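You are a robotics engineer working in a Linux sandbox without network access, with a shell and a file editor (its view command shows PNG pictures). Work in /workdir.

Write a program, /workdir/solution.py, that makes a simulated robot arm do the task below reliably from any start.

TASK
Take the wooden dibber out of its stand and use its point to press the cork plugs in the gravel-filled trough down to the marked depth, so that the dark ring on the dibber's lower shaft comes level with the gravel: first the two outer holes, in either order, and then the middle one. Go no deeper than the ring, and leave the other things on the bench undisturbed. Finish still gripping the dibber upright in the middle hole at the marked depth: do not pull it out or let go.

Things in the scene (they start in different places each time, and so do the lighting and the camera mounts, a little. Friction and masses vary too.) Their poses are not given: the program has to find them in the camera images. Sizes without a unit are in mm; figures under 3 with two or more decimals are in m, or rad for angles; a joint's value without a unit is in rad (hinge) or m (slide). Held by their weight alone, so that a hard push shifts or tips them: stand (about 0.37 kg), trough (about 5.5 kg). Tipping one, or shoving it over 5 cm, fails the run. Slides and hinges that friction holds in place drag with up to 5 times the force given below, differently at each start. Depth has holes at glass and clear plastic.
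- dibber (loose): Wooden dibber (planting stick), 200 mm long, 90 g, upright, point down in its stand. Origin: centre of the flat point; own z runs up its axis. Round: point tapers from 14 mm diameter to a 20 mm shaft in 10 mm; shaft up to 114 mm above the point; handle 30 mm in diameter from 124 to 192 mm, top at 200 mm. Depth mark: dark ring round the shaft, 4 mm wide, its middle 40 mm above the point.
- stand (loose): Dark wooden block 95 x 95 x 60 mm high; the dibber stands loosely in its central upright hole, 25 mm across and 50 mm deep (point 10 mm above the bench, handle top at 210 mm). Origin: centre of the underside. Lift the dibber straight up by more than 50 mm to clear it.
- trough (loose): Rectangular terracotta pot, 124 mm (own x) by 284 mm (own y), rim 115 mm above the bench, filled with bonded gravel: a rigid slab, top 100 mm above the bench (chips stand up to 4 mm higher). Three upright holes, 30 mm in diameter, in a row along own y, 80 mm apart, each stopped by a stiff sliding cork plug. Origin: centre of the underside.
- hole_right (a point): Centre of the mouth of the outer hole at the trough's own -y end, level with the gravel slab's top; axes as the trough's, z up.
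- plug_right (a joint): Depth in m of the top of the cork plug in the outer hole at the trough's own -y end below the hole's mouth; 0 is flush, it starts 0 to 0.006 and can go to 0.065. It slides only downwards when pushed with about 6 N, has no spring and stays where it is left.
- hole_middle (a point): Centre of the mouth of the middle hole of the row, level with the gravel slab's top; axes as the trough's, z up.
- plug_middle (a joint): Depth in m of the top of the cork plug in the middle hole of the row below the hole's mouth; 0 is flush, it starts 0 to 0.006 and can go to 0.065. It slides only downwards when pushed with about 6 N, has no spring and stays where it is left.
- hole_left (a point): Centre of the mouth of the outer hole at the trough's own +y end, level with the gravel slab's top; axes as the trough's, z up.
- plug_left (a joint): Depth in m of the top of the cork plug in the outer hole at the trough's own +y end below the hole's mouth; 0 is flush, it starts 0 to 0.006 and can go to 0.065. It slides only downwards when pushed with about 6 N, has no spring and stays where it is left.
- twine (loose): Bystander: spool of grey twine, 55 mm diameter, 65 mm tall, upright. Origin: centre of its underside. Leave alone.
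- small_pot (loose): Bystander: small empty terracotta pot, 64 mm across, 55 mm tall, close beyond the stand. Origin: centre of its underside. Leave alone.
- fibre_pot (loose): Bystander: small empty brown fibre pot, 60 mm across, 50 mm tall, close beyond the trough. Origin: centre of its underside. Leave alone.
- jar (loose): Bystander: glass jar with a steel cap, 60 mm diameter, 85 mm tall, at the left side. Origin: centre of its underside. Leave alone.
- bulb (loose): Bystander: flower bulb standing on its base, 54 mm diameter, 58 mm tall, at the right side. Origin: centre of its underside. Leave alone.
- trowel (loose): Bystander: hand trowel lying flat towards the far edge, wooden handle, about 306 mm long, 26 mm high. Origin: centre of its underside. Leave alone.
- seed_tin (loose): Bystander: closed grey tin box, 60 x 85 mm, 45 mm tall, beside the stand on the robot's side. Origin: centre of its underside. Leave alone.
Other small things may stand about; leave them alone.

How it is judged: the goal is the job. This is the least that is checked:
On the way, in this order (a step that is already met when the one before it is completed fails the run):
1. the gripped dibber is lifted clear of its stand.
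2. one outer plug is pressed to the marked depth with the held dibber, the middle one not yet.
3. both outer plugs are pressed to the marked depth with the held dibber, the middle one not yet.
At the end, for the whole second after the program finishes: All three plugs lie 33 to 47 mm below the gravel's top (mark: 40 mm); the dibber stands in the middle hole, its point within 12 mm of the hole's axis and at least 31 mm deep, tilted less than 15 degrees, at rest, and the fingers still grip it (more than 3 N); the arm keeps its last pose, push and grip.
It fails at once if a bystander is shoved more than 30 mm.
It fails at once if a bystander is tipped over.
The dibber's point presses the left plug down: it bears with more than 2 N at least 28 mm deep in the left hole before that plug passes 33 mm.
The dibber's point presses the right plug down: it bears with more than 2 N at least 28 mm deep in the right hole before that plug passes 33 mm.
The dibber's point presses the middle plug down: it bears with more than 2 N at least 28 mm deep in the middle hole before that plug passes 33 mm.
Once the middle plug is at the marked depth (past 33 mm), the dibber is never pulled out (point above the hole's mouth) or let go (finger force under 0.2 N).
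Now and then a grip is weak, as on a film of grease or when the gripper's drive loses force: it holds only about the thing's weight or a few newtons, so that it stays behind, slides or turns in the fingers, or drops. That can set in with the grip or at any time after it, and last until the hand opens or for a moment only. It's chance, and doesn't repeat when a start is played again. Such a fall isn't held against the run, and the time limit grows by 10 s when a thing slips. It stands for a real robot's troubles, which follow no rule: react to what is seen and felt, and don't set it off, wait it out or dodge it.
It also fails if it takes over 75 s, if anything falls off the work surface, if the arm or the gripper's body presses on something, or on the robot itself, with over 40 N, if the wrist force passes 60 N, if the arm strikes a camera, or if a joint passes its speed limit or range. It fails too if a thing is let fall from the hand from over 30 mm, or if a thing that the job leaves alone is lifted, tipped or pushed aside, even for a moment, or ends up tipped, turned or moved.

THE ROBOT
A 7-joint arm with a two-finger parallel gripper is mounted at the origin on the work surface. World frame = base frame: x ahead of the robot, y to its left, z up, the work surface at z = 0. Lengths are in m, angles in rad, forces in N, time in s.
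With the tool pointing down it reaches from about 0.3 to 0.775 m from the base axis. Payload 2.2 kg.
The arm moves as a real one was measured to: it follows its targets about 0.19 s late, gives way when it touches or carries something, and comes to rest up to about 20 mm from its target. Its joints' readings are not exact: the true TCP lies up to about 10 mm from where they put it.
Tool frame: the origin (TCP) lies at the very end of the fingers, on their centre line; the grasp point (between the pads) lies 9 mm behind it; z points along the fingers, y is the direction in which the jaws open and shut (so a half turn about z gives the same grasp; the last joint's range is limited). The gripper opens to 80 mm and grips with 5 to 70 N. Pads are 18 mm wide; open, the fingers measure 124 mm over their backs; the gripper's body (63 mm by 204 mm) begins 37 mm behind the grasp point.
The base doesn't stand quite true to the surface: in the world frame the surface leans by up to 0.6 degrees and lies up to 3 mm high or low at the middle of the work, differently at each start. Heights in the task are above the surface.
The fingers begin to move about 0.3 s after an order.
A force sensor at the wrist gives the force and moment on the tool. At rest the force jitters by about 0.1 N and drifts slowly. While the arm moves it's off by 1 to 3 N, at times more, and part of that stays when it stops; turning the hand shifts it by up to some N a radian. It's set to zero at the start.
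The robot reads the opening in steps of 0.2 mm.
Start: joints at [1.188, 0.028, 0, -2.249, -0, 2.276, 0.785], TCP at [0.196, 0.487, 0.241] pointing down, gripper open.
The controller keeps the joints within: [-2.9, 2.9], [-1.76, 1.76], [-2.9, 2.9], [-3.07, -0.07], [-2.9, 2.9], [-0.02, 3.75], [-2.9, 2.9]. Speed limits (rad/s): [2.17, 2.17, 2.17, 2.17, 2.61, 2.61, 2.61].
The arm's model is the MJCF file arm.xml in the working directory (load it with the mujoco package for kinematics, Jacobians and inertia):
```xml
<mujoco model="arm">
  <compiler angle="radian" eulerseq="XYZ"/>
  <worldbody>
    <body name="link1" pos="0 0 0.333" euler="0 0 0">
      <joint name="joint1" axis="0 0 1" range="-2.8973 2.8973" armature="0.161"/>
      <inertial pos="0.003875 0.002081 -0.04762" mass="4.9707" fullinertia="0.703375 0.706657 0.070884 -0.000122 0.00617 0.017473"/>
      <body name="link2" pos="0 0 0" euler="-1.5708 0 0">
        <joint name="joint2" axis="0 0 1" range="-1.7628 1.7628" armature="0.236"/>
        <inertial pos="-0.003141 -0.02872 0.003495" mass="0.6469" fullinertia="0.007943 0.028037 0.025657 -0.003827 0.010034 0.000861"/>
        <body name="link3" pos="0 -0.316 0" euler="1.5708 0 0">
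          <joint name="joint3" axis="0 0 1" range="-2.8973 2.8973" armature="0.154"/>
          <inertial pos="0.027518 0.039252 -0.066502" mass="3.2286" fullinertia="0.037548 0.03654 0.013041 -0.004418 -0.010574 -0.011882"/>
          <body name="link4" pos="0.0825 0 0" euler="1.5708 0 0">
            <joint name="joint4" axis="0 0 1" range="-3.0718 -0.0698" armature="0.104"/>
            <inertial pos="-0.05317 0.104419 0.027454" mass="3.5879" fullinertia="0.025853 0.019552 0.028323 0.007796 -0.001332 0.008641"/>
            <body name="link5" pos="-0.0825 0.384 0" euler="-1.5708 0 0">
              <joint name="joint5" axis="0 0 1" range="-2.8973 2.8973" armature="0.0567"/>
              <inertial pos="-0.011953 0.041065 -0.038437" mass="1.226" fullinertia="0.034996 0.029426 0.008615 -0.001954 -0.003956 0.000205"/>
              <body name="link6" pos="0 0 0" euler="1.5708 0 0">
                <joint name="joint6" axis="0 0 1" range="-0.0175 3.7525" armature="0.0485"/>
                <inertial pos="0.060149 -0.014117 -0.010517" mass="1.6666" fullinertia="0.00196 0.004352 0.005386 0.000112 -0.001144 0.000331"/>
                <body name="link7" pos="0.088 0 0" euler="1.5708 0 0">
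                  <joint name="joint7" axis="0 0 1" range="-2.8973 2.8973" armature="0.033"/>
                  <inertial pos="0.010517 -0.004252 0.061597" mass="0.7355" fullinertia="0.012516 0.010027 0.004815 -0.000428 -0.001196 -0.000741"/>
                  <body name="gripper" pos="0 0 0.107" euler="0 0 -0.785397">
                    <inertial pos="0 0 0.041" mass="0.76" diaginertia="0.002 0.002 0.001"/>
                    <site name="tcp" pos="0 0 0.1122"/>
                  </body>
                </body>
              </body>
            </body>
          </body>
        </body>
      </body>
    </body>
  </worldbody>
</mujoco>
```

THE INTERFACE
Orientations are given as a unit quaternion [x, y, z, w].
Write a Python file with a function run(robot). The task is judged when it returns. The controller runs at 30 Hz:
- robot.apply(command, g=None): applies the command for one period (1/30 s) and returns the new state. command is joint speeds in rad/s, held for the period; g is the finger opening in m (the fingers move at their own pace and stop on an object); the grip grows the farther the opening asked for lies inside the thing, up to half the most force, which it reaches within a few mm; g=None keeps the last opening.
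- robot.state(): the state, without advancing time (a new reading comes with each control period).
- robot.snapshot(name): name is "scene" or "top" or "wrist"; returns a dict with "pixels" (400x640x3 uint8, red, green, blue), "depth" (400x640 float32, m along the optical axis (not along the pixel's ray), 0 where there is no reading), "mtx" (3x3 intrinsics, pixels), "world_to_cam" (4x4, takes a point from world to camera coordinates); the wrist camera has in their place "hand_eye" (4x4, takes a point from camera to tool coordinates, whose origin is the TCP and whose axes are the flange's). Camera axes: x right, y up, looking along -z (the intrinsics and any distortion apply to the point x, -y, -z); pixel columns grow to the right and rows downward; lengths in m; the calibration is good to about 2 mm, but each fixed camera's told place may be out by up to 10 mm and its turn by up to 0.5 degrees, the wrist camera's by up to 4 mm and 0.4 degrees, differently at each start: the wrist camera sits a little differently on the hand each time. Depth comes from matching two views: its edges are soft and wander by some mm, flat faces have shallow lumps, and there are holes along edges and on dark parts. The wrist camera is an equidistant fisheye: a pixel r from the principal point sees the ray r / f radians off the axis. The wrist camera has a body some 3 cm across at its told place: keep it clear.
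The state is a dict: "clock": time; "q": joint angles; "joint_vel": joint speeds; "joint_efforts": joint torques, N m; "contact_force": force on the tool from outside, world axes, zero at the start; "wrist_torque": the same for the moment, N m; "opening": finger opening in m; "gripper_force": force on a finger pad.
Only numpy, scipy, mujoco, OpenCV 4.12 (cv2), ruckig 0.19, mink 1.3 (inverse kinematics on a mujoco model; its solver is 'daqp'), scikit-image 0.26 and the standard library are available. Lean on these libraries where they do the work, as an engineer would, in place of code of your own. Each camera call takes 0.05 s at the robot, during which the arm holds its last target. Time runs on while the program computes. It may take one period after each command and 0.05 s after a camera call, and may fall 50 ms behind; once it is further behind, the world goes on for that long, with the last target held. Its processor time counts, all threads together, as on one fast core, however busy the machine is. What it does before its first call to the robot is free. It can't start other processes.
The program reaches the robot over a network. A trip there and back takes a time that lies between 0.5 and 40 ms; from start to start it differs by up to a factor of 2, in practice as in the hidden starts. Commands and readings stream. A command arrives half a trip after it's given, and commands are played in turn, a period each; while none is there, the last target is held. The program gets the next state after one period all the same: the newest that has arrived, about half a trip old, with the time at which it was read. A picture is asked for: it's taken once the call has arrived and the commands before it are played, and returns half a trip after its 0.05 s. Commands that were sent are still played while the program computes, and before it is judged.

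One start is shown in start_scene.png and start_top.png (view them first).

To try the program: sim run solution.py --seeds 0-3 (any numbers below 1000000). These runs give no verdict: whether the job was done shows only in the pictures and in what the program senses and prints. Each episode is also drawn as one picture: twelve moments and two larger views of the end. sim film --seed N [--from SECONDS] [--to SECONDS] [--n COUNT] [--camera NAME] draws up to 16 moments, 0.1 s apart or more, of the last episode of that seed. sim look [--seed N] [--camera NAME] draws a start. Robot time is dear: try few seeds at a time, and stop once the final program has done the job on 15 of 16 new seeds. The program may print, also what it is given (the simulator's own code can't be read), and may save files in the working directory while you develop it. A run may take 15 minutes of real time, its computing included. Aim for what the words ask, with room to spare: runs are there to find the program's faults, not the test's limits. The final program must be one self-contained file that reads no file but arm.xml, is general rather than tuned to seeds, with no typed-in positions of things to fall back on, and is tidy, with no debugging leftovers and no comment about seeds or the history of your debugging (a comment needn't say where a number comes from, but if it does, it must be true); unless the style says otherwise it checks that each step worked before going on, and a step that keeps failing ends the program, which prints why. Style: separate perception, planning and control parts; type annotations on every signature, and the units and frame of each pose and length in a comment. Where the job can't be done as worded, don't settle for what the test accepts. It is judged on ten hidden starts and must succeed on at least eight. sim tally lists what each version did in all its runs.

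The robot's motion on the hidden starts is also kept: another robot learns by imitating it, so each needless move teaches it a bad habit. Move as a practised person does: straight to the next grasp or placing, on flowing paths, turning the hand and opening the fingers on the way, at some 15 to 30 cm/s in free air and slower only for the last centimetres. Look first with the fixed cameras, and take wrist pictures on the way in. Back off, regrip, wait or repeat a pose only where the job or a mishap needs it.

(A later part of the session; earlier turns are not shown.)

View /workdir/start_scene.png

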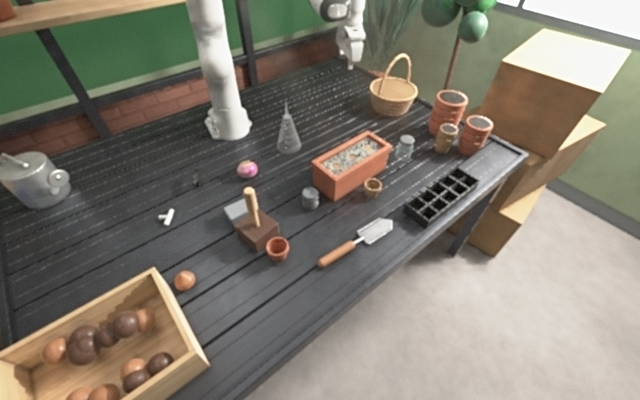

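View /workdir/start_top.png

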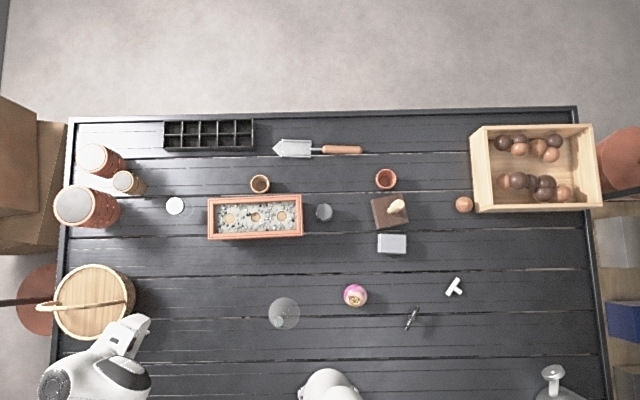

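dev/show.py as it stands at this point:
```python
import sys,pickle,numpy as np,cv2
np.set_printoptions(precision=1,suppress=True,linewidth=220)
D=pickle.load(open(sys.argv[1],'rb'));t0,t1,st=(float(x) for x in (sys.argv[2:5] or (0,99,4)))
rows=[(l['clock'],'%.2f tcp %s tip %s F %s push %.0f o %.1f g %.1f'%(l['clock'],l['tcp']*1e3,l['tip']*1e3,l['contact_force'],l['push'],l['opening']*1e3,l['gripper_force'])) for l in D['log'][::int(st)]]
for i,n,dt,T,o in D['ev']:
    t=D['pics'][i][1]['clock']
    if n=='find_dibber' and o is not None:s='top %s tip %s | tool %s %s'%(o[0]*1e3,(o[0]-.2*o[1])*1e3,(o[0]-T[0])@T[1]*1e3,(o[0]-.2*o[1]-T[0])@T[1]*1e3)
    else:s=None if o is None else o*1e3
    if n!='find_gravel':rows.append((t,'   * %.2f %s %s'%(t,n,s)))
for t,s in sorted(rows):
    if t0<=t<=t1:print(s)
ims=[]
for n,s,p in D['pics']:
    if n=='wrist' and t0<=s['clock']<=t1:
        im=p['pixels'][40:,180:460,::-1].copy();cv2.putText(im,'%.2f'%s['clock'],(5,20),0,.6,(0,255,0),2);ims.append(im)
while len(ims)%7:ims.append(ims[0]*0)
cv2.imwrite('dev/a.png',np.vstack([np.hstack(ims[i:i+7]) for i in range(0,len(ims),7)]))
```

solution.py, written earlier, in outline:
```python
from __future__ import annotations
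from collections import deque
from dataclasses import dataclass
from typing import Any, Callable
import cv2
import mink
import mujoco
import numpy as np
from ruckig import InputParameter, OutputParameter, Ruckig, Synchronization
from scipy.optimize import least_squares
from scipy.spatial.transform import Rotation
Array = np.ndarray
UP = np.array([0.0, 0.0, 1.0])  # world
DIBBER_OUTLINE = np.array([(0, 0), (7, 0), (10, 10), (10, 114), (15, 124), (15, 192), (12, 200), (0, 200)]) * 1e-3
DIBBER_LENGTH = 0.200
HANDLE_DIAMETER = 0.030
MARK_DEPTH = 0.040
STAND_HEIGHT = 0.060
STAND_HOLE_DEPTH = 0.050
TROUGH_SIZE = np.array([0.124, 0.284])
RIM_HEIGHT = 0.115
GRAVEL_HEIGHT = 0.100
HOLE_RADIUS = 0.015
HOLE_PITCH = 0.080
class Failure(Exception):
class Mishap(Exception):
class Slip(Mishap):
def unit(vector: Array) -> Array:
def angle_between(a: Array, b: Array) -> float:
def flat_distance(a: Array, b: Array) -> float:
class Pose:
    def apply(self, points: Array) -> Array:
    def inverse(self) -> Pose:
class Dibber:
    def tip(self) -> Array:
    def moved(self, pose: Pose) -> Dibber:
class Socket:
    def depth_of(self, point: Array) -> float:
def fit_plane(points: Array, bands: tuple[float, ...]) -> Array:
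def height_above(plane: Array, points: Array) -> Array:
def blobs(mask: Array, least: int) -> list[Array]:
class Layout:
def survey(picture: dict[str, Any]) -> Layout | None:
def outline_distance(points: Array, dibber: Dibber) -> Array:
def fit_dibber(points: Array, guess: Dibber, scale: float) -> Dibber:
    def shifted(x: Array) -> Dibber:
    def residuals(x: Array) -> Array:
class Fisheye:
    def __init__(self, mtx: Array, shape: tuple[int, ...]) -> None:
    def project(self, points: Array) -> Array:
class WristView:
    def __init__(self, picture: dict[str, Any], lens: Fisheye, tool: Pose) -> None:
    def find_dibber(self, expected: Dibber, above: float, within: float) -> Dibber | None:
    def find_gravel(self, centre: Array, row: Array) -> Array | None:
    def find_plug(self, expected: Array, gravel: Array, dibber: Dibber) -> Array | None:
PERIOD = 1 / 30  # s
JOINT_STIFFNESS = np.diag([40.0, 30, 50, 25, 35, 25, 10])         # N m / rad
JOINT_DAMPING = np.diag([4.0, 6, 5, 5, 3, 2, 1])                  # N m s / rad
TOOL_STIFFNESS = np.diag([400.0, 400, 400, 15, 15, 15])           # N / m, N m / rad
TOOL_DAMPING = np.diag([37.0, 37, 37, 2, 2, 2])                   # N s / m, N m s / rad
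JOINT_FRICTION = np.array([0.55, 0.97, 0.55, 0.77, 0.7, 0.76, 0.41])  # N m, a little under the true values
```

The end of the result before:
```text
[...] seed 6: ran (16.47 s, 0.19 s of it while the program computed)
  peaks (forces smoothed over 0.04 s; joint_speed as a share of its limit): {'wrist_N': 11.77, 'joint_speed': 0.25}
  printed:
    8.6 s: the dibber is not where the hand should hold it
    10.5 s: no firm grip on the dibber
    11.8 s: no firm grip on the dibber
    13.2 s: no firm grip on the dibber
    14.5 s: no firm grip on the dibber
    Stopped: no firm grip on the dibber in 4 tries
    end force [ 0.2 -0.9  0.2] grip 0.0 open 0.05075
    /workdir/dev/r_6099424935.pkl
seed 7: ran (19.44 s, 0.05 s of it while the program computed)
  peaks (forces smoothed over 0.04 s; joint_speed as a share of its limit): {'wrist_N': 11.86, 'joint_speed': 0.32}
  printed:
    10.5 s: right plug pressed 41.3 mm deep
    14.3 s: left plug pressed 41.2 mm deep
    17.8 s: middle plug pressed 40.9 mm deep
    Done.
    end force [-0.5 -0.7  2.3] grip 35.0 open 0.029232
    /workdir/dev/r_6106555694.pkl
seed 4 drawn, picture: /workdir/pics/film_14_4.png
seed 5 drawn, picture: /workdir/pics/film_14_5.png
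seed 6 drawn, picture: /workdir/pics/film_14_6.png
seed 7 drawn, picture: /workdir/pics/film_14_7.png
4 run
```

```bash
cd /workdir; python dev/show.py dev/r_6117754550.pkl 6.5 20 3; cp dev/a.png dev/b.png; python dev/show.py dev/r_6099424935.pkl 6 11 3
```

View /workdir/dev/a.png

View /workdir/dev/b.png

```text
6.58 tcp [ 584.8 -189.9  306. ] tip [ 588.2 -191.4  146.9] F [ 1.9 -1.8 -0.3] push 0 o 29.2 g 34.9
6.68 tcp [ 580.2 -166.5  308.5] tip [ 583.  -167.6  149.4] F [ 0.7  0.4 -0.7] push 0 o 29.2 g 34.9
6.78 tcp [ 573.7 -138.9  307.2] tip [ 575.5 -139.6  148.1] F [-0.7 -0.9 -1.6] push 0 o 29.2 g 34.9
6.88 tcp [ 567.5 -111.3  305.9] tip [ 569.  -112.   146.8] F [ 1.8  1.5 -2.9] push 0 o 29.2 g 34.9
6.98 tcp [561.2 -85.2 305.4] tip [562.5 -85.8 146.3] F [ 0.6 -0.  -1.8] push 0 o 29.2 g 34.9
7.08 tcp [555.2 -59.9 305.4] tip [556.2 -60.3 146.3] F [-0.8 -0.9 -1.6] push 0 o 29.2 g 34.9
7.18 tcp [549.3 -34.6 305.7] tip [550.2 -35.  146.6] F [-1.2  0.4 -0.5] push 0 o 29.2 g 34.9
7.28 tcp [543.5  -9.2 306. ] tip [544.2  -9.7 146.9] F [ 0.5 -0.6 -0.1] push 0 o 29.2 g 34.9
7.38 tcp [537.8  16.1 306.3] tip [538.2  15.6 147.2] F [ 1.6 -1.5 -1. ] push 0 o 29.2 g 34.9
7.48 tcp [532.4  41.6 306.6] tip [532.6  41.  147.5] F [ 2.  -0.2 -0.9] push 0 o 29.2 g 34.9
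7.58 tcp [527.1  66.8 306.7] tip [527.2  66.2 147.6] F [ 0.3 -1.4 -1.3] push 0 o 29.2 g 34.9
   * 7.65 find_dibber top [524.5  78.2 347.6] tip [524.6  78.4 147.6] | tool [ -0.4   1.3 -40.9] [ -0.7  -1.8 159.1]
   * 7.65 find_plug [513.1 135.5 101.7]
7.75 tcp [520.1 104.  306.7] tip [520.  103.4 147.6] F [ 0.3  1.8 -1.8] push 0 o 29.2 g 34.9
7.85 tcp [517.4 116.6 306.7] tip [517.3 115.9 147.6] F [ 0.6 -1.1 -1.6] push 0 o 29.2 g 34.9
7.95 tcp [515.4 125.8 306.6] tip [515.6 124.9 147.5] F [ 1.3  0.4 -1. ] push 0 o 29.2 g 34.9
   * 8.04 find_dibber top [513.2 131.1 346.3] tip [515.3 130.8 146.3] | tool [ -0.5   1.3 -40.8] [ -0.6  -1.7 159.1]
   * 8.04 find_plug [515.1 135.5 102.8]
8.11 tcp [511.2 136.5 301.7] tip [514.1 135.2 142.6] F [ 1.1  0.2 -1. ] push 0 o 29.6 g 10.6
8.21 tcp [507.4 138.2 294.5] tip [511.1 136.5 135.4] F [ 0.1  0.4 -1.5] push 0 o 29.2 g 35.0
8.31 tcp [505.6 137.5 287.7] tip [509.4 135.7 128.6] F [ 0.1 -0.1 -1.8] push 0 o 29.2 g 35.0
8.41 tcp [506.4 137.3 283.5] tip [509.8 135.5 124.4] F [ 1.   0.2 -2.3] push 0 o 29.2 g 35.0
8.51 tcp [506.9 137.4 282.8] tip [510.4 135.5 123.8] F [ 0.5 -0.2 -1.1] push 0 o 29.2 g 35.0
   * 8.64 find_dibber top [506.  137.4 321.2] tip [514.  133.5 121.4] | tool [ -0.6   0.7 -37.6] [  1.1   1.1 162.4]
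8.68 tcp [507.5 137.6 283.7] tip [514.  133.6 121.4] F [ 0.8  0.  -1. ] push 0 o 29.2 g 35.0
8.78 tcp [507.5 137.7 283.8] tip [514.1 133.7 121.5] F [ 0.8  0.  -0.9] push 0 o 29.2 g 35.0
8.88 tcp [507.6 137.7 283.8] tip [514.1 133.7 121.5] F [ 0.7 -0.1 -0.1] push 0 o 29.2 g 35.0
8.97 tcp [507.9 137.9 282.3] tip [514.7 134.  120. ] F [ 0.5 -0.4 -0.6] push 0 o 29.2 g 35.0
9.07 tcp [507.9 138.2 277.7] tip [515.1 134.3 115.5] F [ 0.4 -0.2 -0.5] push 0 o 29.2 g 35.0
9.18 tcp [507.8 138.2 272.1] tip [515.2 134.3 109.8] F [ 0.3  0.  -0.2] push 0 o 29.2 g 35.0
9.28 tcp [507.7 138.2 266.2] tip [515.1 134.3 104. ] F [ 0.4 -0.4 -0.8] push 0 o 29.2 g 35.0
9.38 tcp [508.2 138.5 261.2] tip [515.8 134.7  99. ] F [0.4 0.4 4.2] push 4 o 29.2 g 35.0
9.47 tcp [509.4 138.8 261.3] tip [517.9 135.4  99.1] F [-0.9 -0.3  9.7] push 5 o 29.2 g 35.0
9.57 tcp [510.  139.1 261. ] tip [519.1 135.8  98.9] F [-0.8 -0.2 11.3] push 10 o 29.2 g 35.0
9.68 tcp [509.6 139.  259.7] tip [518.9 135.8  97.5] F [-0.2 -0.1 11.8] push 11 o 29.2 g 35.0
9.78 tcp [508.6 138.7 256.7] tip [517.5 135.4  94.5] F [-0.  -0.6 11.9] push 12 o 29.2 g 35.0
9.88 tcp [508.3 138.7 252. ] tip [516.8 135.2  89.9] F [-0.6  0.3 11.8] push 12 o 29.2 g 35.0
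   * 9.93 find_dibber top [507.  138.6 287.4] tip [514.6 134.5  87.6] | tool [ -0.1   0.8 -37.8] [ -1.2   0.9 162.2]
10.03 tcp [508.9 139.  242.9] tip [514.7 134.7  80.8] F [-0.5 -0.2 11.4] push 4 o 29.2 g 35.0
10.13 tcp [509.6 139.2 239.4] tip [515.3 135.   77.3] F [0.  0.3 6.8] push 1 o 29.2 g 35.0
10.23 tcp [509.9 139.3 239.7] tip [515.9 135.1  77.6] F [ 0.7 -0.2 -0.9] push 0 o 29.2 g 35.0
   * 10.36 find_dibber top [508.2 139.  277.9] tip [517.7 136.2  78.2] | tool [ -0.5   0.8 -37.7] [  0.6   0.6 162.3]
   * 10.42 find_dibber top [507.9 139.1 278.2] tip [517.7 135.9  78.4] | tool [ -0.6   0.7 -37.6] [  0.8   0.9 162.4]
10.45 tcp [509.6 139.2 240.9] tip [517.1 136.   78.8] F [ 0.4  0.2 -1.1] push 0 o 29.2 g 35.0
10.55 tcp [509.3 139.1 240.8] tip [516.6 135.8  78.7] F [ 0.5  0.  -1.2] push 0 o 29.2 g 35.0
10.65 tcp [509.2 139.1 240.7] tip [516.4 135.7  78.6] F [ 0.5  0.1 -1.4] push 0 o 29.2 g 35.0
10.75 tcp [509.  139.  240.9] tip [516.2 135.7  78.7] F [ 0.6  0.  -0.7] push 0 o 30.0 g 0.2
10.85 tcp [508.9 139.  241.5] tip [516.2 135.7  79.4] F [0.6 0.  0.4] push 0 o 37.8 g 0.0
10.95 tcp [509.  139.  242.1] tip [516.4 135.7  79.9] F [ 0.4 -0.   0.4] push 0 o 43.2 g 0.0
11.05 tcp [509.6 139.2 241.7] tip [517.8 136.2  79.6] F [ 0.8 -0.1  0.4] push 0 o 41.2 g 0.0
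11.15 tcp [510.  139.4 241.7] tip [518.5 136.5  79.6] F [ 0.7 -0.1 -0.1] push 0 o 32.3 g 0.0
   * 11.24 find_dibber top [511.4 140.2 277.3] tip [516.4 135.6  77.4] | tool [  3.1   0.8 -35.7] [ -1.7   0.6 164.3]
   * 11.30 find_dibber top [511.4 140.5 277.4] tip [516.3 135.2  77.6] | tool [  3.1   0.6 -35.8] [ -2.1   1.  164.1]
11.37 tcp [510.  139.4 241.5] tip [516.4 135.2  77.6] F [ 0.6 -0.3  0.8] push 1 o 29.2 g 35.0
11.47 tcp [510.  139.4 241.5] tip [516.4 135.2  77.5] F [ 0.4 -0.1  2.7] push 1 o 29.2 g 35.0
11.57 tcp [510.3 139.5 241.3] tip [517.1 135.4  77.3] F [ 0.3 -0.1  6.9] push 4 o 29.2 g 35.0
11.67 tcp [511.2 139.8 241.1] tip [518.9 136.   77.2] F [-0.2  0.3 11.2] push 8 o 29.2 g 35.0
11.77 tcp [511.5 139.9 240.4] tip [519.8 136.2  76.5] F [-0.9 -0.  11.5] push 11 o 29.2 g 35.0
11.87 tcp [510.5 139.7 237.3] tip [518.7 136.   73.4] F [-0.3 -0.6 11.6] push 12 o 29.2 g 35.0
11.97 tcp [509.5 139.4 233.6] tip [517.4 135.7  69.7] F [-0.3  0.  12. ] push 12 o 29.2 g 35.0
12.07 tcp [509.5 139.5 229.2] tip [517.1 135.7  65.2] F [ 0.   0.4 11.2] push 6 o 29.2 g 35.0
   * 12.19 find_dibber top [511.5 140.7 260.7] tip [516.5 135.5  60.8] | tool [  3.3   0.7 -35.7] [ -3.1   0.9 164.2]
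12.22 tcp [510.3 139.8 224.7] tip [516.8 135.6  60.6] F [0.5 0.2 2.4] push 2 o 29.2 g 35.0
12.32 tcp [510.5 139.8 224.8] tip [517.  135.6  60.8] F [-0.1  0.2  0.6] push 1 o 29.2 g 35.0
12.43 tcp [510.3 139.7 225.7] tip [516.5 135.4  61.6] F [ 0.6 -0.2 -2.5] push 0 o 29.2 g 35.0
12.53 tcp [510.  139.4 232.4] tip [515.4 134.7  68.3] F [ 0.5 -0.7 -3. ] push 0 o 29.2 g 35.0
12.62 tcp [510.2 138.9 247.3] tip [515.4 134.   83.2] F [ 0.6 -0.6 -1.7] push 0 o 29.2 g 35.0
   * 12.68 find_dibber top [511.8 139.8 290.7] tip [516.7 134.1  90.8] | tool [  3.1   0.7 -35.7] [ -2.    1.  164.2]
12.78 tcp [510.6 138.2 275.2] tip [517.3 133.4 111.2] F [ 0.8 -0.8  0.9] push 0 o 29.2 g 35.0
12.88 tcp [510.4 137.9 286. ] tip [517.7 133.2 122. ] F [ 0.3 -0.2 -0.4] push 0 o 29.2 g 35.0
12.98 tcp [510.1 137.8 289.4] tip [517.4 133.1 125.4] F [ 0.  -0.6 -0.8] push 0 o 29.2 g 35.0
13.08 tcp [510.  139.3 287.8] tip [516.8 134.5 123.8] F [ 0.4 -1.2 -1.1] push 0 o 29.2 g 35.0
13.18 tcp [511.2 147.2 285.2] tip [517.5 142.3 121.1] F [-0.1 -1.6 -2.3] push 0 o 29.2 g 35.0
13.28 tcp [514.  163.  283.9] tip [520.1 158.2 119.9] F [-0.1 -0.2 -2. ] push 0 o 29.2 g 35.0
13.38 tcp [517.7 185.4 283.8] tip [523.5 180.8 119.7] F [-0.6 -0.2 -0.7] push 0 o 29.2 g 35.0
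13.48 tcp [522.1 211.7 284.1] tip [527.7 207.9 120. ] F [ 0.  -0.4 -0.3] push 0 o 29.2 g 35.0
   * 13.62 find_dibber top [529.  242.7 320.2] tip [533.  239.4 120.3] | tool [  3.1   0.8 -35.7] [ -1.8   1.  164.3]
   * 13.62 find_plug [541.6 297.1 104.8]
13.65 tcp [529.5 254.1 284.6] tip [535.1 251.9 120.4] F [ 0.1  0.7 -1. ] push 0 o 29.2 g 35.0
13.75 tcp [533.1 272.7 284.6] tip [538.8 271.2 120.4] F [ 1.4  0.1 -0.9] push 0 o 29.2 g 35.0
13.85 tcp [535.7 283.4 284.5] tip [541.7 282.2 120.3] F [ 0.5  0.2 -0.7] push 0 o 29.2 g 35.0
13.95 tcp [536.6 290.7 285.1] tip [542.9 289.9 120.9] F [ 0.9  0.4 -0.3] push 0 o 29.2 g 35.0
   * 14.01 find_dibber top [537.8 292.7 320.6] tip [543.2 291.8 120.6] | tool [  2.9   0.8 -35.6] [ -1.5   1.3 164.4]
   * 14.01 find_plug [543.6 296.1 105.1]
14.11 tcp [535.6 294.7 282.1] tip [541.8 293.9 117.9] F [-0. -0. -1.] push 0 o 29.2 g 35.0
14.21 tcp [536.1 295.  279.3] tip [542.3 294.3 115. ] F [ 0.5  0.3 -0.6] push 0 o 29.2 g 35.0
14.31 tcp [536.7 295.2 275.3] tip [543.2 294.8 111. ] F [ 0.9  0.3 -1. ] push 0 o 29.2 g 35.0
14.41 tcp [536.6 295.2 270.4] tip [543.4 295.  106.2] F [ 0.4 -0.3  0.9] push 0 o 29.2 g 35.0
14.51 tcp [537.5 295.7 268.1] tip [545.1 296.  103.9] F [-0.1 -1.   5.1] push 3 o 29.2 g 35.0
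14.61 tcp [537.9 296.  267.9] tip [546.  296.5 103.7] F [-0.1 -1.3 10.1] push 7 o 29.2 g 35.0
14.71 tcp [538.5 296.2 267.6] tip [547.1 297.  103.4] F [ 0.  -1.1 11.5] push 10 o 29.2 g 35.0
14.81 tcp [537.8 295.8 265.8] tip [546.4 296.6 101.7] F [-0.6 -1.5 11.5] push 11 o 29.2 g 35.0
14.91 tcp [537.  295.4 262.4] tip [545.2 296.   98.3] F [-0.2 -1.  11.6] push 12 o 29.2 g 35.0
15.01 tcp [536.9 295.4 257.2] tip [544.8 296.   93. ] F [ 0.4 -0.  12.2] push 12 o 29.2 g 35.0
   * 15.11 find_dibber top [538.8 295.6 288.1] tip [542.4 295.7  88.2] | tool [  3.4   0.9 -35.7] [ -4.    0.7 164.2]
15.18 tcp [537.5 295.8 247.5] tip [542.5 295.8  83.4] F [-0.3 -0.6 11.5] push 12 o 29.2 g 35.0
15.28 tcp [537.7 296.  242.6] tip [542.5 295.9  78.5] F [-0.3 -0.9 10.9] push 11 o 29.2 g 35.0
15.38 tcp [537.9 296.1 238.9] tip [542.7 296.   74.8] F [ 0.4 -0.3 10.6] push 11 o 29.2 g 35.0
15.47 tcp [537.9 296.2 236.5] tip [542.7 296.1  72.4] F [-0.3 -0.3 10.9] push 11 o 29.2 g 35.0
15.57 tcp [537.8 296.1 235.3] tip [542.7 296.1  71.2] F [-0.  -0.4 10.7] push 11 o 29.2 g 35.0
15.68 tcp [537.7 296.  234.2] tip [542.6 296.   70.1] F [ 0.1 -0.9 11. ] push 11 o 29.2 g 35.0
15.78 tcp [537.5 296.  232.7] tip [542.5 296.   68.5] F [ 0.3 -0.5 10.9] push 11 o 29.2 g 35.0
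15.88 tcp [537.5 296.  230.6] tip [542.4 296.   66.5] F [ 0.1 -0.3 11. ] push 8 o 29.2 g 35.0
15.97 tcp [537.5 296.  228.4] tip [542.4 296.1  64.2] F [-0.4 -0.6 10.3] push 3 o 29.2 g 35.0
   * 16.03 find_dibber top [539.2 296.2 263.7] tip [542.8 295.7  63.8] | tool [  3.4   0.7 -35.7] [ -4.    1.2 164.2]
16.13 tcp [537.8 296.2 228.1] tip [543.2 295.9  63.9] F [-0.1 -0.4  5.1] push 1 o 29.2 g 35.0
16.23 tcp [537.9 296.2 228.4] tip [543.3 296.   64.3] F [ 0.4  0.  -2.1] push 0 o 29.2 g 35.0
16.33 tcp [537.6 296.1 231.3] tip [542.8 295.6  67.2] F [ 0.1 -0.4 -2.3] push 0 o 29.2 g 35.0
16.43 tcp [537.5 295.9 242.4] tip [542.  295.1  78.2] F [ 1.3 -0.5 -2.7] push 0 o 29.2 g 35.0
   * 16.52 find_dibber top [539.  296.  290.9] tip [543.8 296.8  91. ] | tool [  3.    0.8 -35.8] [ -1.7   0.6 164.2]
16.59 tcp [537.7 296.2 270. ] tip [543.8 297.1 105.9] F [ 1.   0.4 -1.6] push 0 o 29.2 g 35.0
16.69 tcp [537.6 296.2 283.6] tip [544.2 297.3 119.6] F [ 0.3 -0.2  0.2] push 0 o 29.2 g 35.0
16.79 tcp [537.2 295.9 289.8] tip [544.  297.1 125.7] F [-0.1 -0.5  0.2] push 0 o 29.2 g 35.0
16.89 tcp [536.2 295.  290.4] tip [542.9 296.2 126.4] F [ 0.6  0.8 -0.7] push 0 o 29.2 g 35.0
16.99 tcp [533.6 288.9 288. ] tip [539.6 289.7 124. ] F [1.5 1.7 0.1] push 0 o 29.2 g 35.0
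   * 17.12 find_dibber top [533.1 272.7 322.2] tip [538.2 272.4 122.2] | tool [  3.    0.6 -35.7] [ -2.    1.5 164.3]
   * 17.12 find_plug [529.8 214.3 104.6]
17.16 tcp [531.  263.7 286.2] tip [537.5 263.4 122. ] F [ 2.3 -1.  -0.7] push 0 o 29.2 g 35.0
17.26 tcp [529.3 245.9 286.8] tip [536.  245.5 122.7] F [ 1.4 -0.8  0.3] push 0 o 29.2 g 35.0
17.36 tcp [527.3 232.9 288. ] tip [534.1 232.5 123.9] F [ 0.1 -0.5  0.1] push 0 o 29.2 g 35.0
17.46 tcp [524.9 222.6 288.5] tip [531.4 222.3 124.4] F [ 0.1 -0.7 -0.5] push 0 o 29.2 g 35.0
   * 17.52 find_dibber top [525.5 219.3 324. ] tip [530.4 219.6 124.1] | tool [  3.1   0.8 -35.6] [ -1.9   0.9 164.3]
   * 17.52 find_plug [529.8 216.3 104.1]
17.62 tcp [522.3 213.9 284.9] tip [528.6 214.4 120.7] F [ 0.2 -0.6 -1.3] push 0 o 29.2 g 35.0
17.72 tcp [520.4 213.3 280.2] tip [526.4 213.7 116. ] F [ 0.1 -0.7 -1.7] push 0 o 29.2 g 35.0
17.82 tcp [519.9 214.4 276.3] tip [525.4 214.6 112. ] F [-0.  -0.2 -1.4] push 0 o 29.2 g 35.0
17.92 tcp [520.2 216.5 272. ] tip [525.5 216.6 107.7] F [ 0.8 -0.4 -1.4] push 0 o 29.2 g 35.0
18.02 tcp [521.5 217.7 267.8] tip [526.9 217.9 103.5] F [ 0.8 -0.3  5.2] push 3 o 29.2 g 35.0
18.12 tcp [523.4 218.5 267.7] tip [530.2 219.2 103.5] F [-0.5 -0.8  8.8] push 5 o 29.2 g 35.0
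18.22 tcp [524.1 218.7 267.4] tip [531.7 219.8 103.2] F [-1.2 -1.1 11.4] push 10 o 29.2 g 35.0
18.32 tcp [524.  218.7 265.9] tip [532.  219.9 101.7] F [-1.3 -0.4 11.6] push 11 o 29.2 g 35.0
18.42 tcp [523.  218.3 262.5] tip [530.6 219.3  98.3] F [-0.3 -0.3 11.9] push 12 o 29.2 g 35.0
18.52 tcp [522.6 218.1 258.2] tip [529.9 219.1  94. ] F [ 0.1 -1.  11.5] push 12 o 29.2 g 35.0
   * 18.65 find_dibber top [524.8 218.5 287.4] tip [526.1 218.2  87.4] | tool [  3.7   0.8 -35.8] [ -5.8   0.3 164. ]
18.68 tcp [523.1 218.4 248.4] tip [526.2 218.2  84.4] F [-0.7  0.1 11.2] push 11 o 29.2 g 35.0
18.78 tcp [523.5 218.5 243.1] tip [526.3 218.3  79.1] F [-0.1  0.2 11.1] push 11 o 29.2 g 35.0
18.88 tcp [523.7 218.7 239.3] tip [526.5 218.4  75.3] F [-0.9  0.4 11.5] push 11 o 29.2 g 35.0
18.98 tcp [523.8 218.7 236.3] tip [526.6 218.4  72.3] F [-0.4  0.6 11.1] push 11 o 29.2 g 35.0
19.08 tcp [523.5 218.6 234.2] tip [526.4 218.3  70.2] F [-0.7  0.3 10.9] push 11 o 29.2 g 35.0
19.18 tcp [523.3 218.5 232.4] tip [526.2 218.3  68.4] F [-1.   1.1 11.1] push 11 o 29.2 g 35.0
19.28 tcp [523.2 218.5 230.7] tip [526.1 218.2  66.7] F [-0.6  0.9 11.2] push 11 o 29.2 g 35.0
19.38 tcp [523.2 218.4 228.9] tip [526.1 218.2  64.9] F [-0.5  0.8 11.3] push 8 o 29.2 g 35.0
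19.48 tcp [523.1 218.4 226.8] tip [526.1 218.2  62.8] F [-0.6  0.9 10.2] push 3 o 29.2 g 35.0
   * 19.54 find_dibber top [525.2 218.4 262.2] tip [526.5 219.1  62.3] | tool [  3.6   1.  -35.7] [ -5.4  -0.4 164.1]
19.64 tcp [523.5 218.6 226.6] tip [526.9 219.3  62.4] F [-0.6  0.8  4.8] push 1 o 29.2 g 35.0
19.74 tcp [523.6 218.3 226.8] tip [527.1 218.9  62.6] F [0.1 0.1 1.3] push 0 o 29.2 g 35.0
19.84 tcp [524.1 217.2 226.8] tip [527.8 217.4  62.7] F [0.1 0.1 1. ] push 0 o 29.2 g 35.0
6.05 tcp [593.5  18.7 318.3] tip [593.6  18.7 157.7] F [ 0.1 -0.7 -0.1] push 0 o 29.2 g 35.0
6.15 tcp [592.   -7.2 318.4] tip [592.   -7.3 157.8] F [-0.5 -0.4 -1.5] push 0 o 29.2 g 35.0
6.25 tcp [590.9 -33.2 318.5] tip [590.9 -33.2 157.9] F [ 0.1 -0.   1.1] push 0 o 29.2 g 35.0
6.35 tcp [588.9 -59.  318.3] tip [588.9 -59.  157.7] F [-0.6  0.4 -0.3] push 0 o 29.2 g 35.0
6.45 tcp [587.2 -84.6 318. ] tip [587.2 -84.6 157.4] F [-0.4 -1.1 -1.6] push 0 o 29.2 g 35.0
6.55 tcp [ 586.  -110.   317.8] tip [ 586.1 -110.1  157.1] F [-0.2 -2.2 -0.7] push 0 o 29.2 g 35.0
   * 6.62 find_dibber top [ 585.  -123.1  357. ] tip [ 585.7 -122.3  157. ] | tool [ -0.1   1.6 -39.3] [ -0.3  -1.8 160.6]
   * 6.62 find_plug [ 574.4 -176.4  113.1]
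6.72 tcp [ 584.3 -146.7  317.6] tip [ 584.3 -147.5  157. ] F [ 0.4 -1.7 -0.7] push 0 o 29.2 g 34.9
6.82 tcp [ 584.  -158.3  317.4] tip [ 583.9 -159.3  156.8] F [ 1.4 -1.5 -0.3] push 0 o 29.2 g 35.0
6.92 tcp [ 582.4 -164.4  317.8] tip [ 582.2 -166.5  157.1] F [ 0.5 -1.7 -0.4] push 0 o 29.2 g 35.0
7.02 tcp [ 579.3 -168.   317.3] tip [ 579.4 -171.2  156.6] F [-0.1 -1.   0.4] push 0 o 29.2 g 35.0
   * 7.08 find_dibber top [ 577.  -168.9  354.9] tip [ 577.8 -172.9  154.9] | tool [ -0.    1.5 -39.3] [ -0.2  -1.3 160.7]
   * 7.08 find_plug [ 572.4 -174.4  112.2]
7.17 tcp [ 573.7 -170.3  306.7] tip [ 574.1 -174.9  146. ] F [ 0.1 -1.3 -1. ] push 0 o 29.2 g 35.0
7.28 tcp [ 571.3 -170.3  299.5] tip [ 571.4 -174.8  138.9] F [ 0.3 -1.  -1.2] push 0 o 29.2 g 35.0
7.38 tcp [ 570.3 -170.7  295.3] tip [ 570.3 -175.1  134.7] F [-0.  -0.8 -1.2] push 0 o 29.2 g 35.0
7.47 tcp [ 569.7 -171.3  294. ] tip [ 569.8 -175.3  133.4] F [ 0.3 -1.1 -0.9] push 0 o 29.2 g 35.0
7.58 tcp [ 569.7 -171.6  292.9] tip [ 569.5 -175.4  132.3] F [ 0.  -1.5 -0.5] push 0 o 29.2 g 35.0
7.67 tcp [ 570.7 -171.8  288.9] tip [ 570.7 -175.6  128.3] F [ 0.9 -0.7 -0.9] push 0 o 29.2 g 35.0
7.78 tcp [ 571.2 -171.8  282.8] tip [ 571.4 -175.6  122.2] F [ 0.4 -0.9 -0.8] push 0 o 29.2 g 35.0
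7.88 tcp [ 571.3 -171.7  276.5] tip [ 571.5 -175.5  115.8] F [ 0.2 -0.8 -0.4] push 0 o 29.2 g 35.0
7.97 tcp [ 571.2 -171.6  270.6] tip [ 571.5 -175.3  110. ] F [-0.1 -1.3 -1. ] push 0 o 29.2 g 35.0
8.07 tcp [ 572.1 -171.8  267. ] tip [ 573.  -175.6  106.4] F [-0.6 -1.6  3.8] push 3 o 29.2 g 34.9
8.18 tcp [ 572.6 -171.9  266.8] tip [ 574.  -175.9  106.2] F [-0.8 -1.6  9.8] push 6 o 29.2 g 34.9
8.28 tcp [ 573.3 -172.   266.5] tip [ 575.3 -176.2  105.9] F [-0.8 -1.5 11.4] push 10 o 29.2 g 34.9
8.38 tcp [ 572.7 -171.8  264.5] tip [ 574.8 -176.   103.9] F [-1.2 -1.6 11.5] push 11 o 29.2 g 34.9
8.47 tcp [ 571.7 -171.5  261.1] tip [ 573.4 -175.5  100.5] F [-0.7 -0.8 11.8] push 11 o 29.2 g 34.9
   * 8.60 find_dibber None
8.63 tcp [ 571.7 -171.4  253.5] tip [ 573.  -175.3   92.9] F [-0.6 -1.6 11.7] push 8 o 29.2 g 34.9
8.73 tcp [ 572.1 -171.5  247.7] tip [ 573.2 -175.4   87.1] F [-0.4 -1.2 10.8] push 3 o 29.2 g 34.9
8.83 tcp [ 572.9 -171.7  245.7] tip [ 574.2 -175.6   85.1] F [-0.7 -1.3  5.8] push 1 o 29.2 g 34.9
8.93 tcp [ 573.  -171.7  246.1] tip [ 574.3 -175.7   85.4] F [ 0.2 -1.1 -0.9] push 0 o 29.2 g 35.0
   * 9.07 find_dibber None
9.10 tcp [ 573.1 -170.6  246.5] tip [ 574.4 -174.6   85.9] F [ 0.3 -0.8 -0.8] push 0 o 29.2 g 35.0
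9.20 tcp [ 573.  -170.1  246.4] tip [ 574.  -173.9   85.8] F [ 0.1 -1.  -1. ] push 0 o 29.2 g 35.0
9.30 tcp [ 572.9 -170.   246.5] tip [ 573.9 -173.8   85.8] F [ 0.3 -1.1 -1.1] push 0 o 29.2 g 35.0
9.40 tcp [ 573.  -170.   246.8] tip [ 573.9 -173.9   86.2] F [ 0.4 -1.2 -0.9] push 0 o 30.0 g 0.2
9.50 tcp [ 573.2 -170.1  247.8] tip [ 574.2 -174.    87.2] F [ 0.3 -1.4 -0.2] push 0 o 37.8 g 0.0
9.60 tcp [ 573.2 -170.1  249.4] tip [ 574.5 -174.1   88.8] F [ 0.4 -1.1  0.3] push 0 o 47.5 g 0.0
   * 9.69 find_dibber top [ 572.9 -169.6  285.4] tip [ 574.5 -173.3   85.4] | tool [  0.2   0.6 -34.9] [ -0.7  -2.2 165. ]
   * 9.75 find_dibber top [ 572.4 -170.1  285.3] tip [ 574.3 -172.9   85.4] | tool [  0.    1.2 -34.5] [ -1.   -2.5 165.5]
9.82 tcp [ 573.  -170.1  250.8] tip [ 574.2 -174.    90.2] F [ 0.3 -1.  -0. ] push 0 o 59.7 g 0.0
9.92 tcp [ 572.9 -170.   250.8] tip [ 574.1 -174.    90.2] F [ 0.2 -0.9  0.1] push 0 o 59.9 g 0.0
10.02 tcp [ 572.8 -170.   250.3] tip [ 574.  -173.6   89.7] F [ 0.4 -0.5  0.1] push 0 o 60.1 g 0.0
10.12 tcp [ 572.5 -169.7  249. ] tip [ 573.8 -171.6   88.4] F [ 0.1 -0.8  0.3] push 0 o 57.2 g 0.0
10.22 tcp [ 572.3 -170.2  248.9] tip [ 573.7 -171.1   88.2] F [ 0.3 -1.   0.6] push 0 o 48.3 g 0.0
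10.32 tcp [ 572.  -170.4  248.6] tip [ 573.4 -171.3   87.9] F [ 0.  -0.9  0.3] push 0 o 38.6 g 0.0
10.42 tcp [ 571.8 -170.3  248.2] tip [ 573.1 -171.2   87.5] F [-0.2 -0.8  1.8] push 0 o 29.2 g 35.1
   * 10.47 find_dibber None
10.57 tcp [ 571.9 -170.4  248.1] tip [ 573.3 -171.2   87.4] F [ 0.1 -1.   1.1] push 0 o 29.2 g 35.0
10.68 tcp [ 572.  -170.4  248.1] tip [ 573.3 -171.2   87.4] F [ 0.  -1.1  1. ] push 0 o 29.2 g 35.0
10.78 tcp [ 572.1 -170.4  248.1] tip [ 573.4 -171.3   87.4] F [-0.1 -1.1  1. ] push 0 o 29.2 g 35.0
10.88 tcp [ 572.2 -170.5  248. ] tip [ 573.6 -171.3   87.3] F [ 0.  -1.1  0.5] push 0 o 34.7 g 0.0
10.97 tcp [ 572.3 -170.5  247.3] tip [ 573.8 -171.4   86.6] F [-0.2 -1.1  0.3] push 0 o 44.1 g 0.0
```

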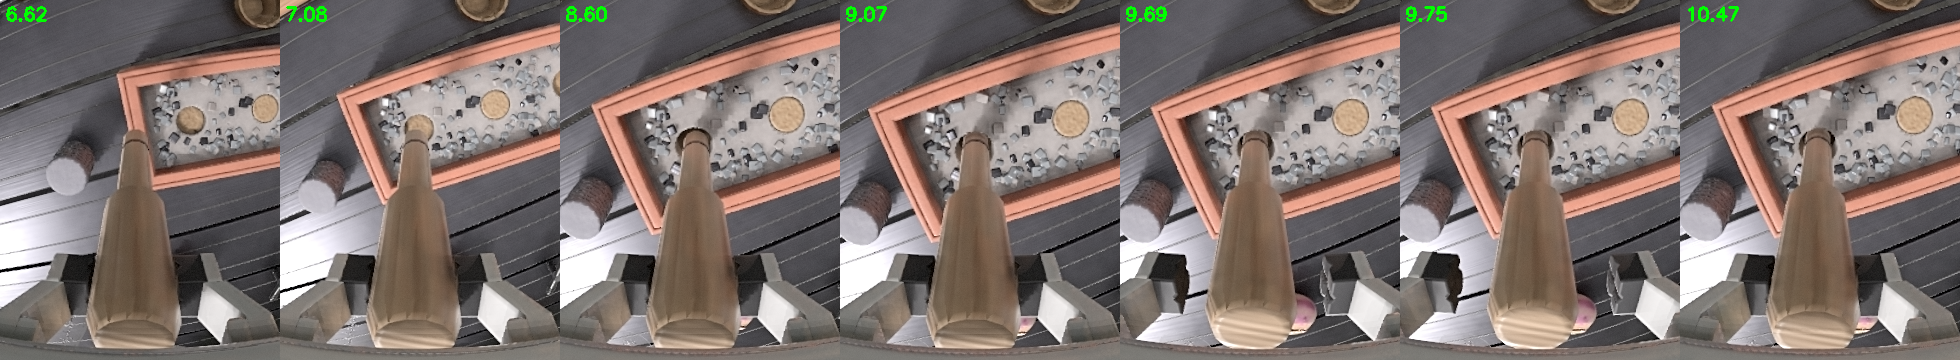

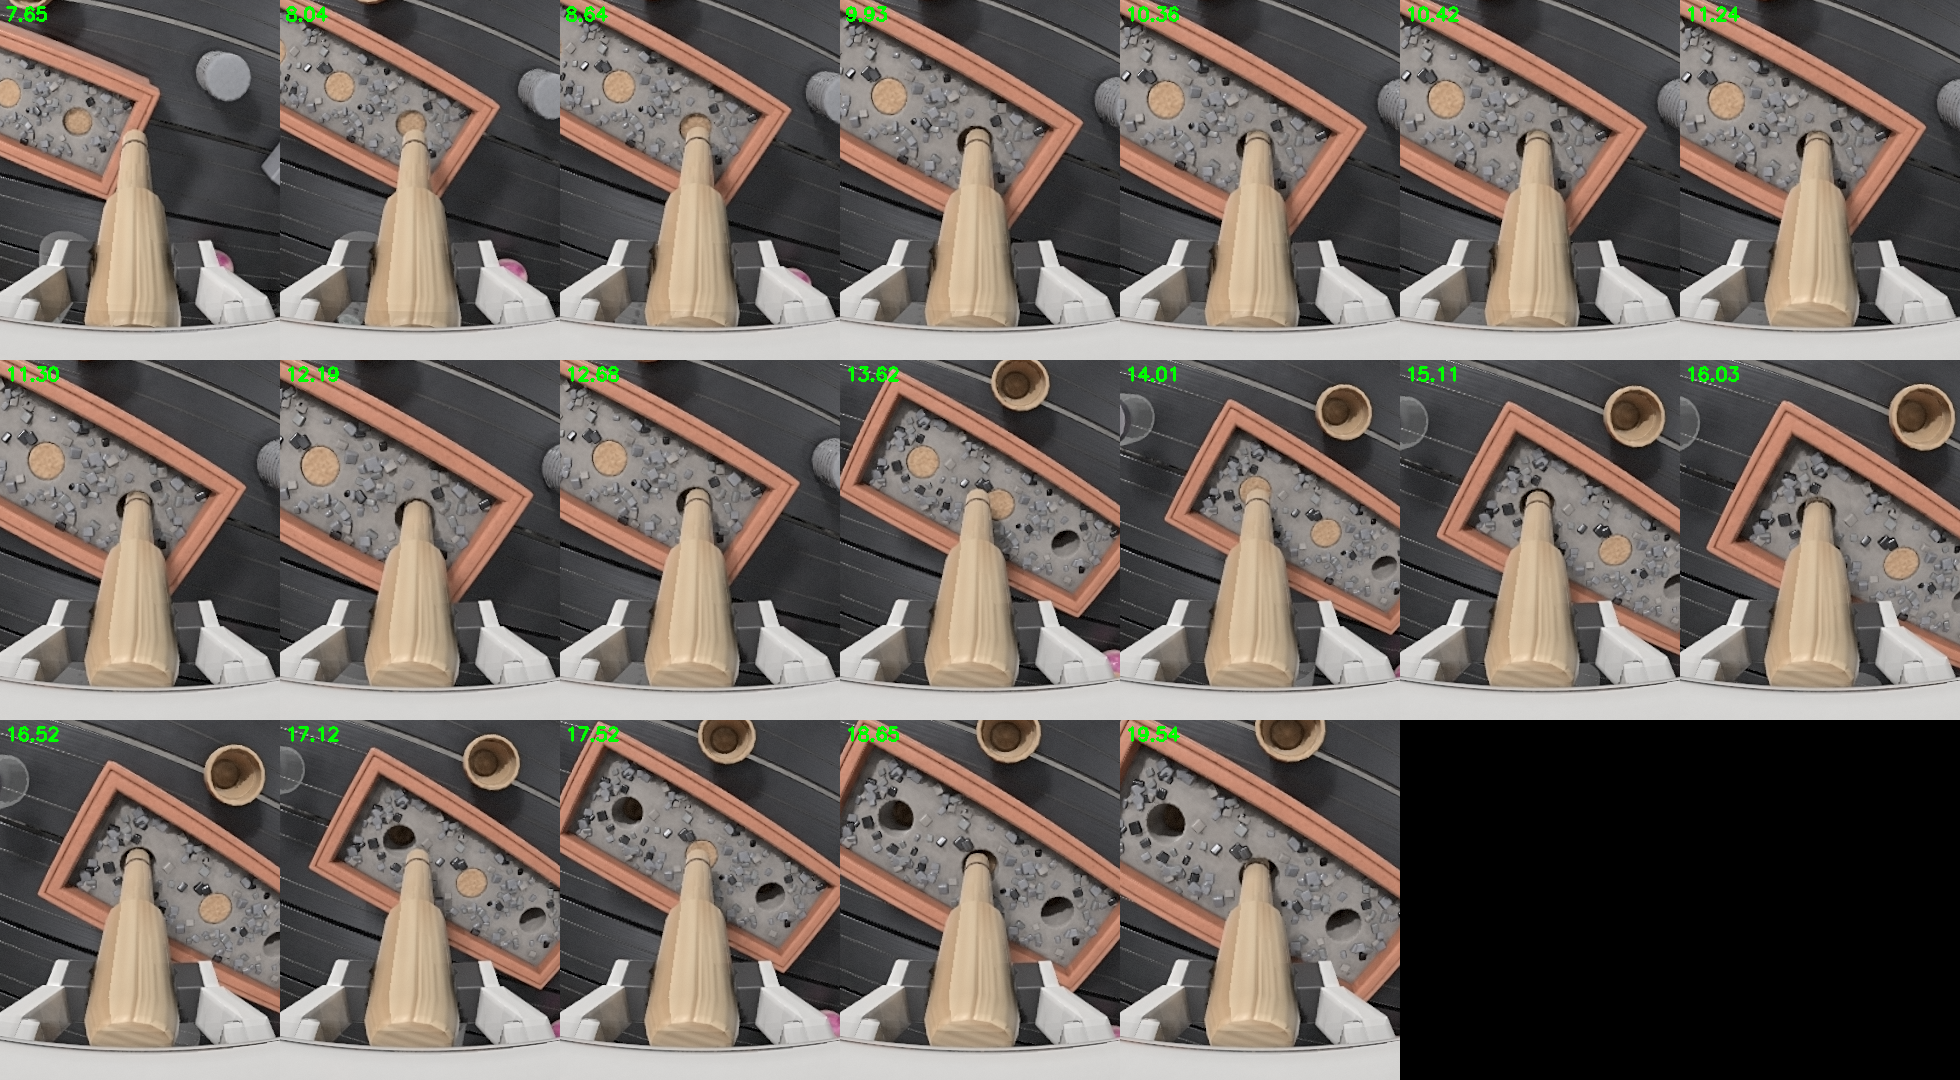

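```bash
cd /workdir; cat > dev/palm.py <<'E'
import sys,glob,pickle;sys.path[:0]=['.']
from solution import *
np.set_printoptions(precision=0,suppress=True,linewidth=220)
ims=[]
for f in sorted(glob.glob('dev/r_*.pkl')):
    D=pickle.load(open(f,'rb'));row=[]
    for i in(1,7):
        w=D['pics'][i][2];L=Fisheye(w['mtx'],(400,640));H=w['hand_eye'];T=(L.rays*w['depth'][...,None])@H[:3,:3].T+H[:3,3]
        print(f,i,'d',w['depth'][364:400:3,318]*1e3,'x',T[364:400:3,318,0]*1e3,'z',T[364:400:3,318,2]*1e3)
        px=w['pixels'].astype(float);wa=(px[...,0]-px[...,2])/(px.sum(-1)+30)
        row+=[w['pixels'][100:,200:440,::-1],cv2.applyColorMap(np.clip(wa[100:,200:440]/.2*255,0,255).astype('u1'),cv2.COLORMAP_TURBO)]
    ims.append(np.hstack(row))
cv2.imwrite('dev/a.png',np.vstack([np.hstack(ims[:2]),np.hstack(ims[2:])]))
E
python dev/palm.py
```

View /workdir/dev/a.png

```text
dev/r_6099424935.pkl 1 d [ 0.  0.  0.  0.  0.  0.  0.  0. 61. 59. 58. 58.] x [79. 79. 79. 79. 79. 79. 79. 79. 17. 18. 19. 18.] z [-93. -93. -93. -93. -93. -93. -93. -93. -52. -54. -55. -55.]
dev/r_6099424935.pkl 7 d [76. 76. 77. 78. 78. 78. 80. 79. 67. 59. 59. 58.] x [ 9.  8.  7.  5.  4.  3.  0. -0. 11. 19. 18. 18.] z [-39. -39. -39. -39. -39. -39. -39. -40. -48. -54. -54. -55.]
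dev/r_6104122850.pkl 1 d [ 0.  0. 66. 64. 63. 62. 61. 61. 59. 60. 57. 57.] x [79. 79. 17. 18. 18. 19. 18. 18. 19. 17. 19. 19.] z [-93. -93. -47. -49. -49. -51. -51. -52. -53. -53. -55. -56.]
dev/r_6104122850.pkl 7 d [75. 75. 66. 64. 64. 63. 61. 60. 61. 59. 57. 57.] x [10.  9. 17. 18. 18. 17. 19. 19. 17. 18. 19. 19.] z [-40. -40. -47. -48. -49. -50. -52. -52. -52. -54. -55. -56.]
dev/r_6106555694.pkl 1 d [503. 508. 511. 513. 516. 522.   0.  62.  60.  59.  60.  58.] x [-381. -392. -402. -410. -420. -432.   79.   17.   18.   18.   16.   18.] z [266. 268. 267. 267. 266. 268. -93. -51. -53. -54. -54. -55.]
dev/r_6106555694.pkl 7 d [74. 76. 74. 75. 76. 77. 65. 62. 61. 60. 59. 59.] x [11.  9.  9.  7.  5.  4. 14. 17. 17. 17. 18. 17.] z [-40. -39. -41. -41. -40. -40. -49. -51. -52. -53. -54. -55.]
dev/r_6117754550.pkl 1 d [465.  77.  64.  63.  61.  59.  59.  59.  57.  57.  57.  55.] x [-347.    8.   19.   19.   20.   21.   20.   19.   21.   20.   19.   21.] z [239. -39. -48. -49. -51. -53. -53. -53. -55. -55. -55. -57.]
dev/r_6117754550.pkl 7 d [79. 66. 63. 62. 60. 60. 58. 58. 58. 57. 56. 55.] x [ 7. 18. 19. 20. 21. 20. 21. 21. 20. 20. 20. 21.] z [-37. -47. -49. -50. -51. -52. -53. -54. -54. -55. -56. -57.]
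```

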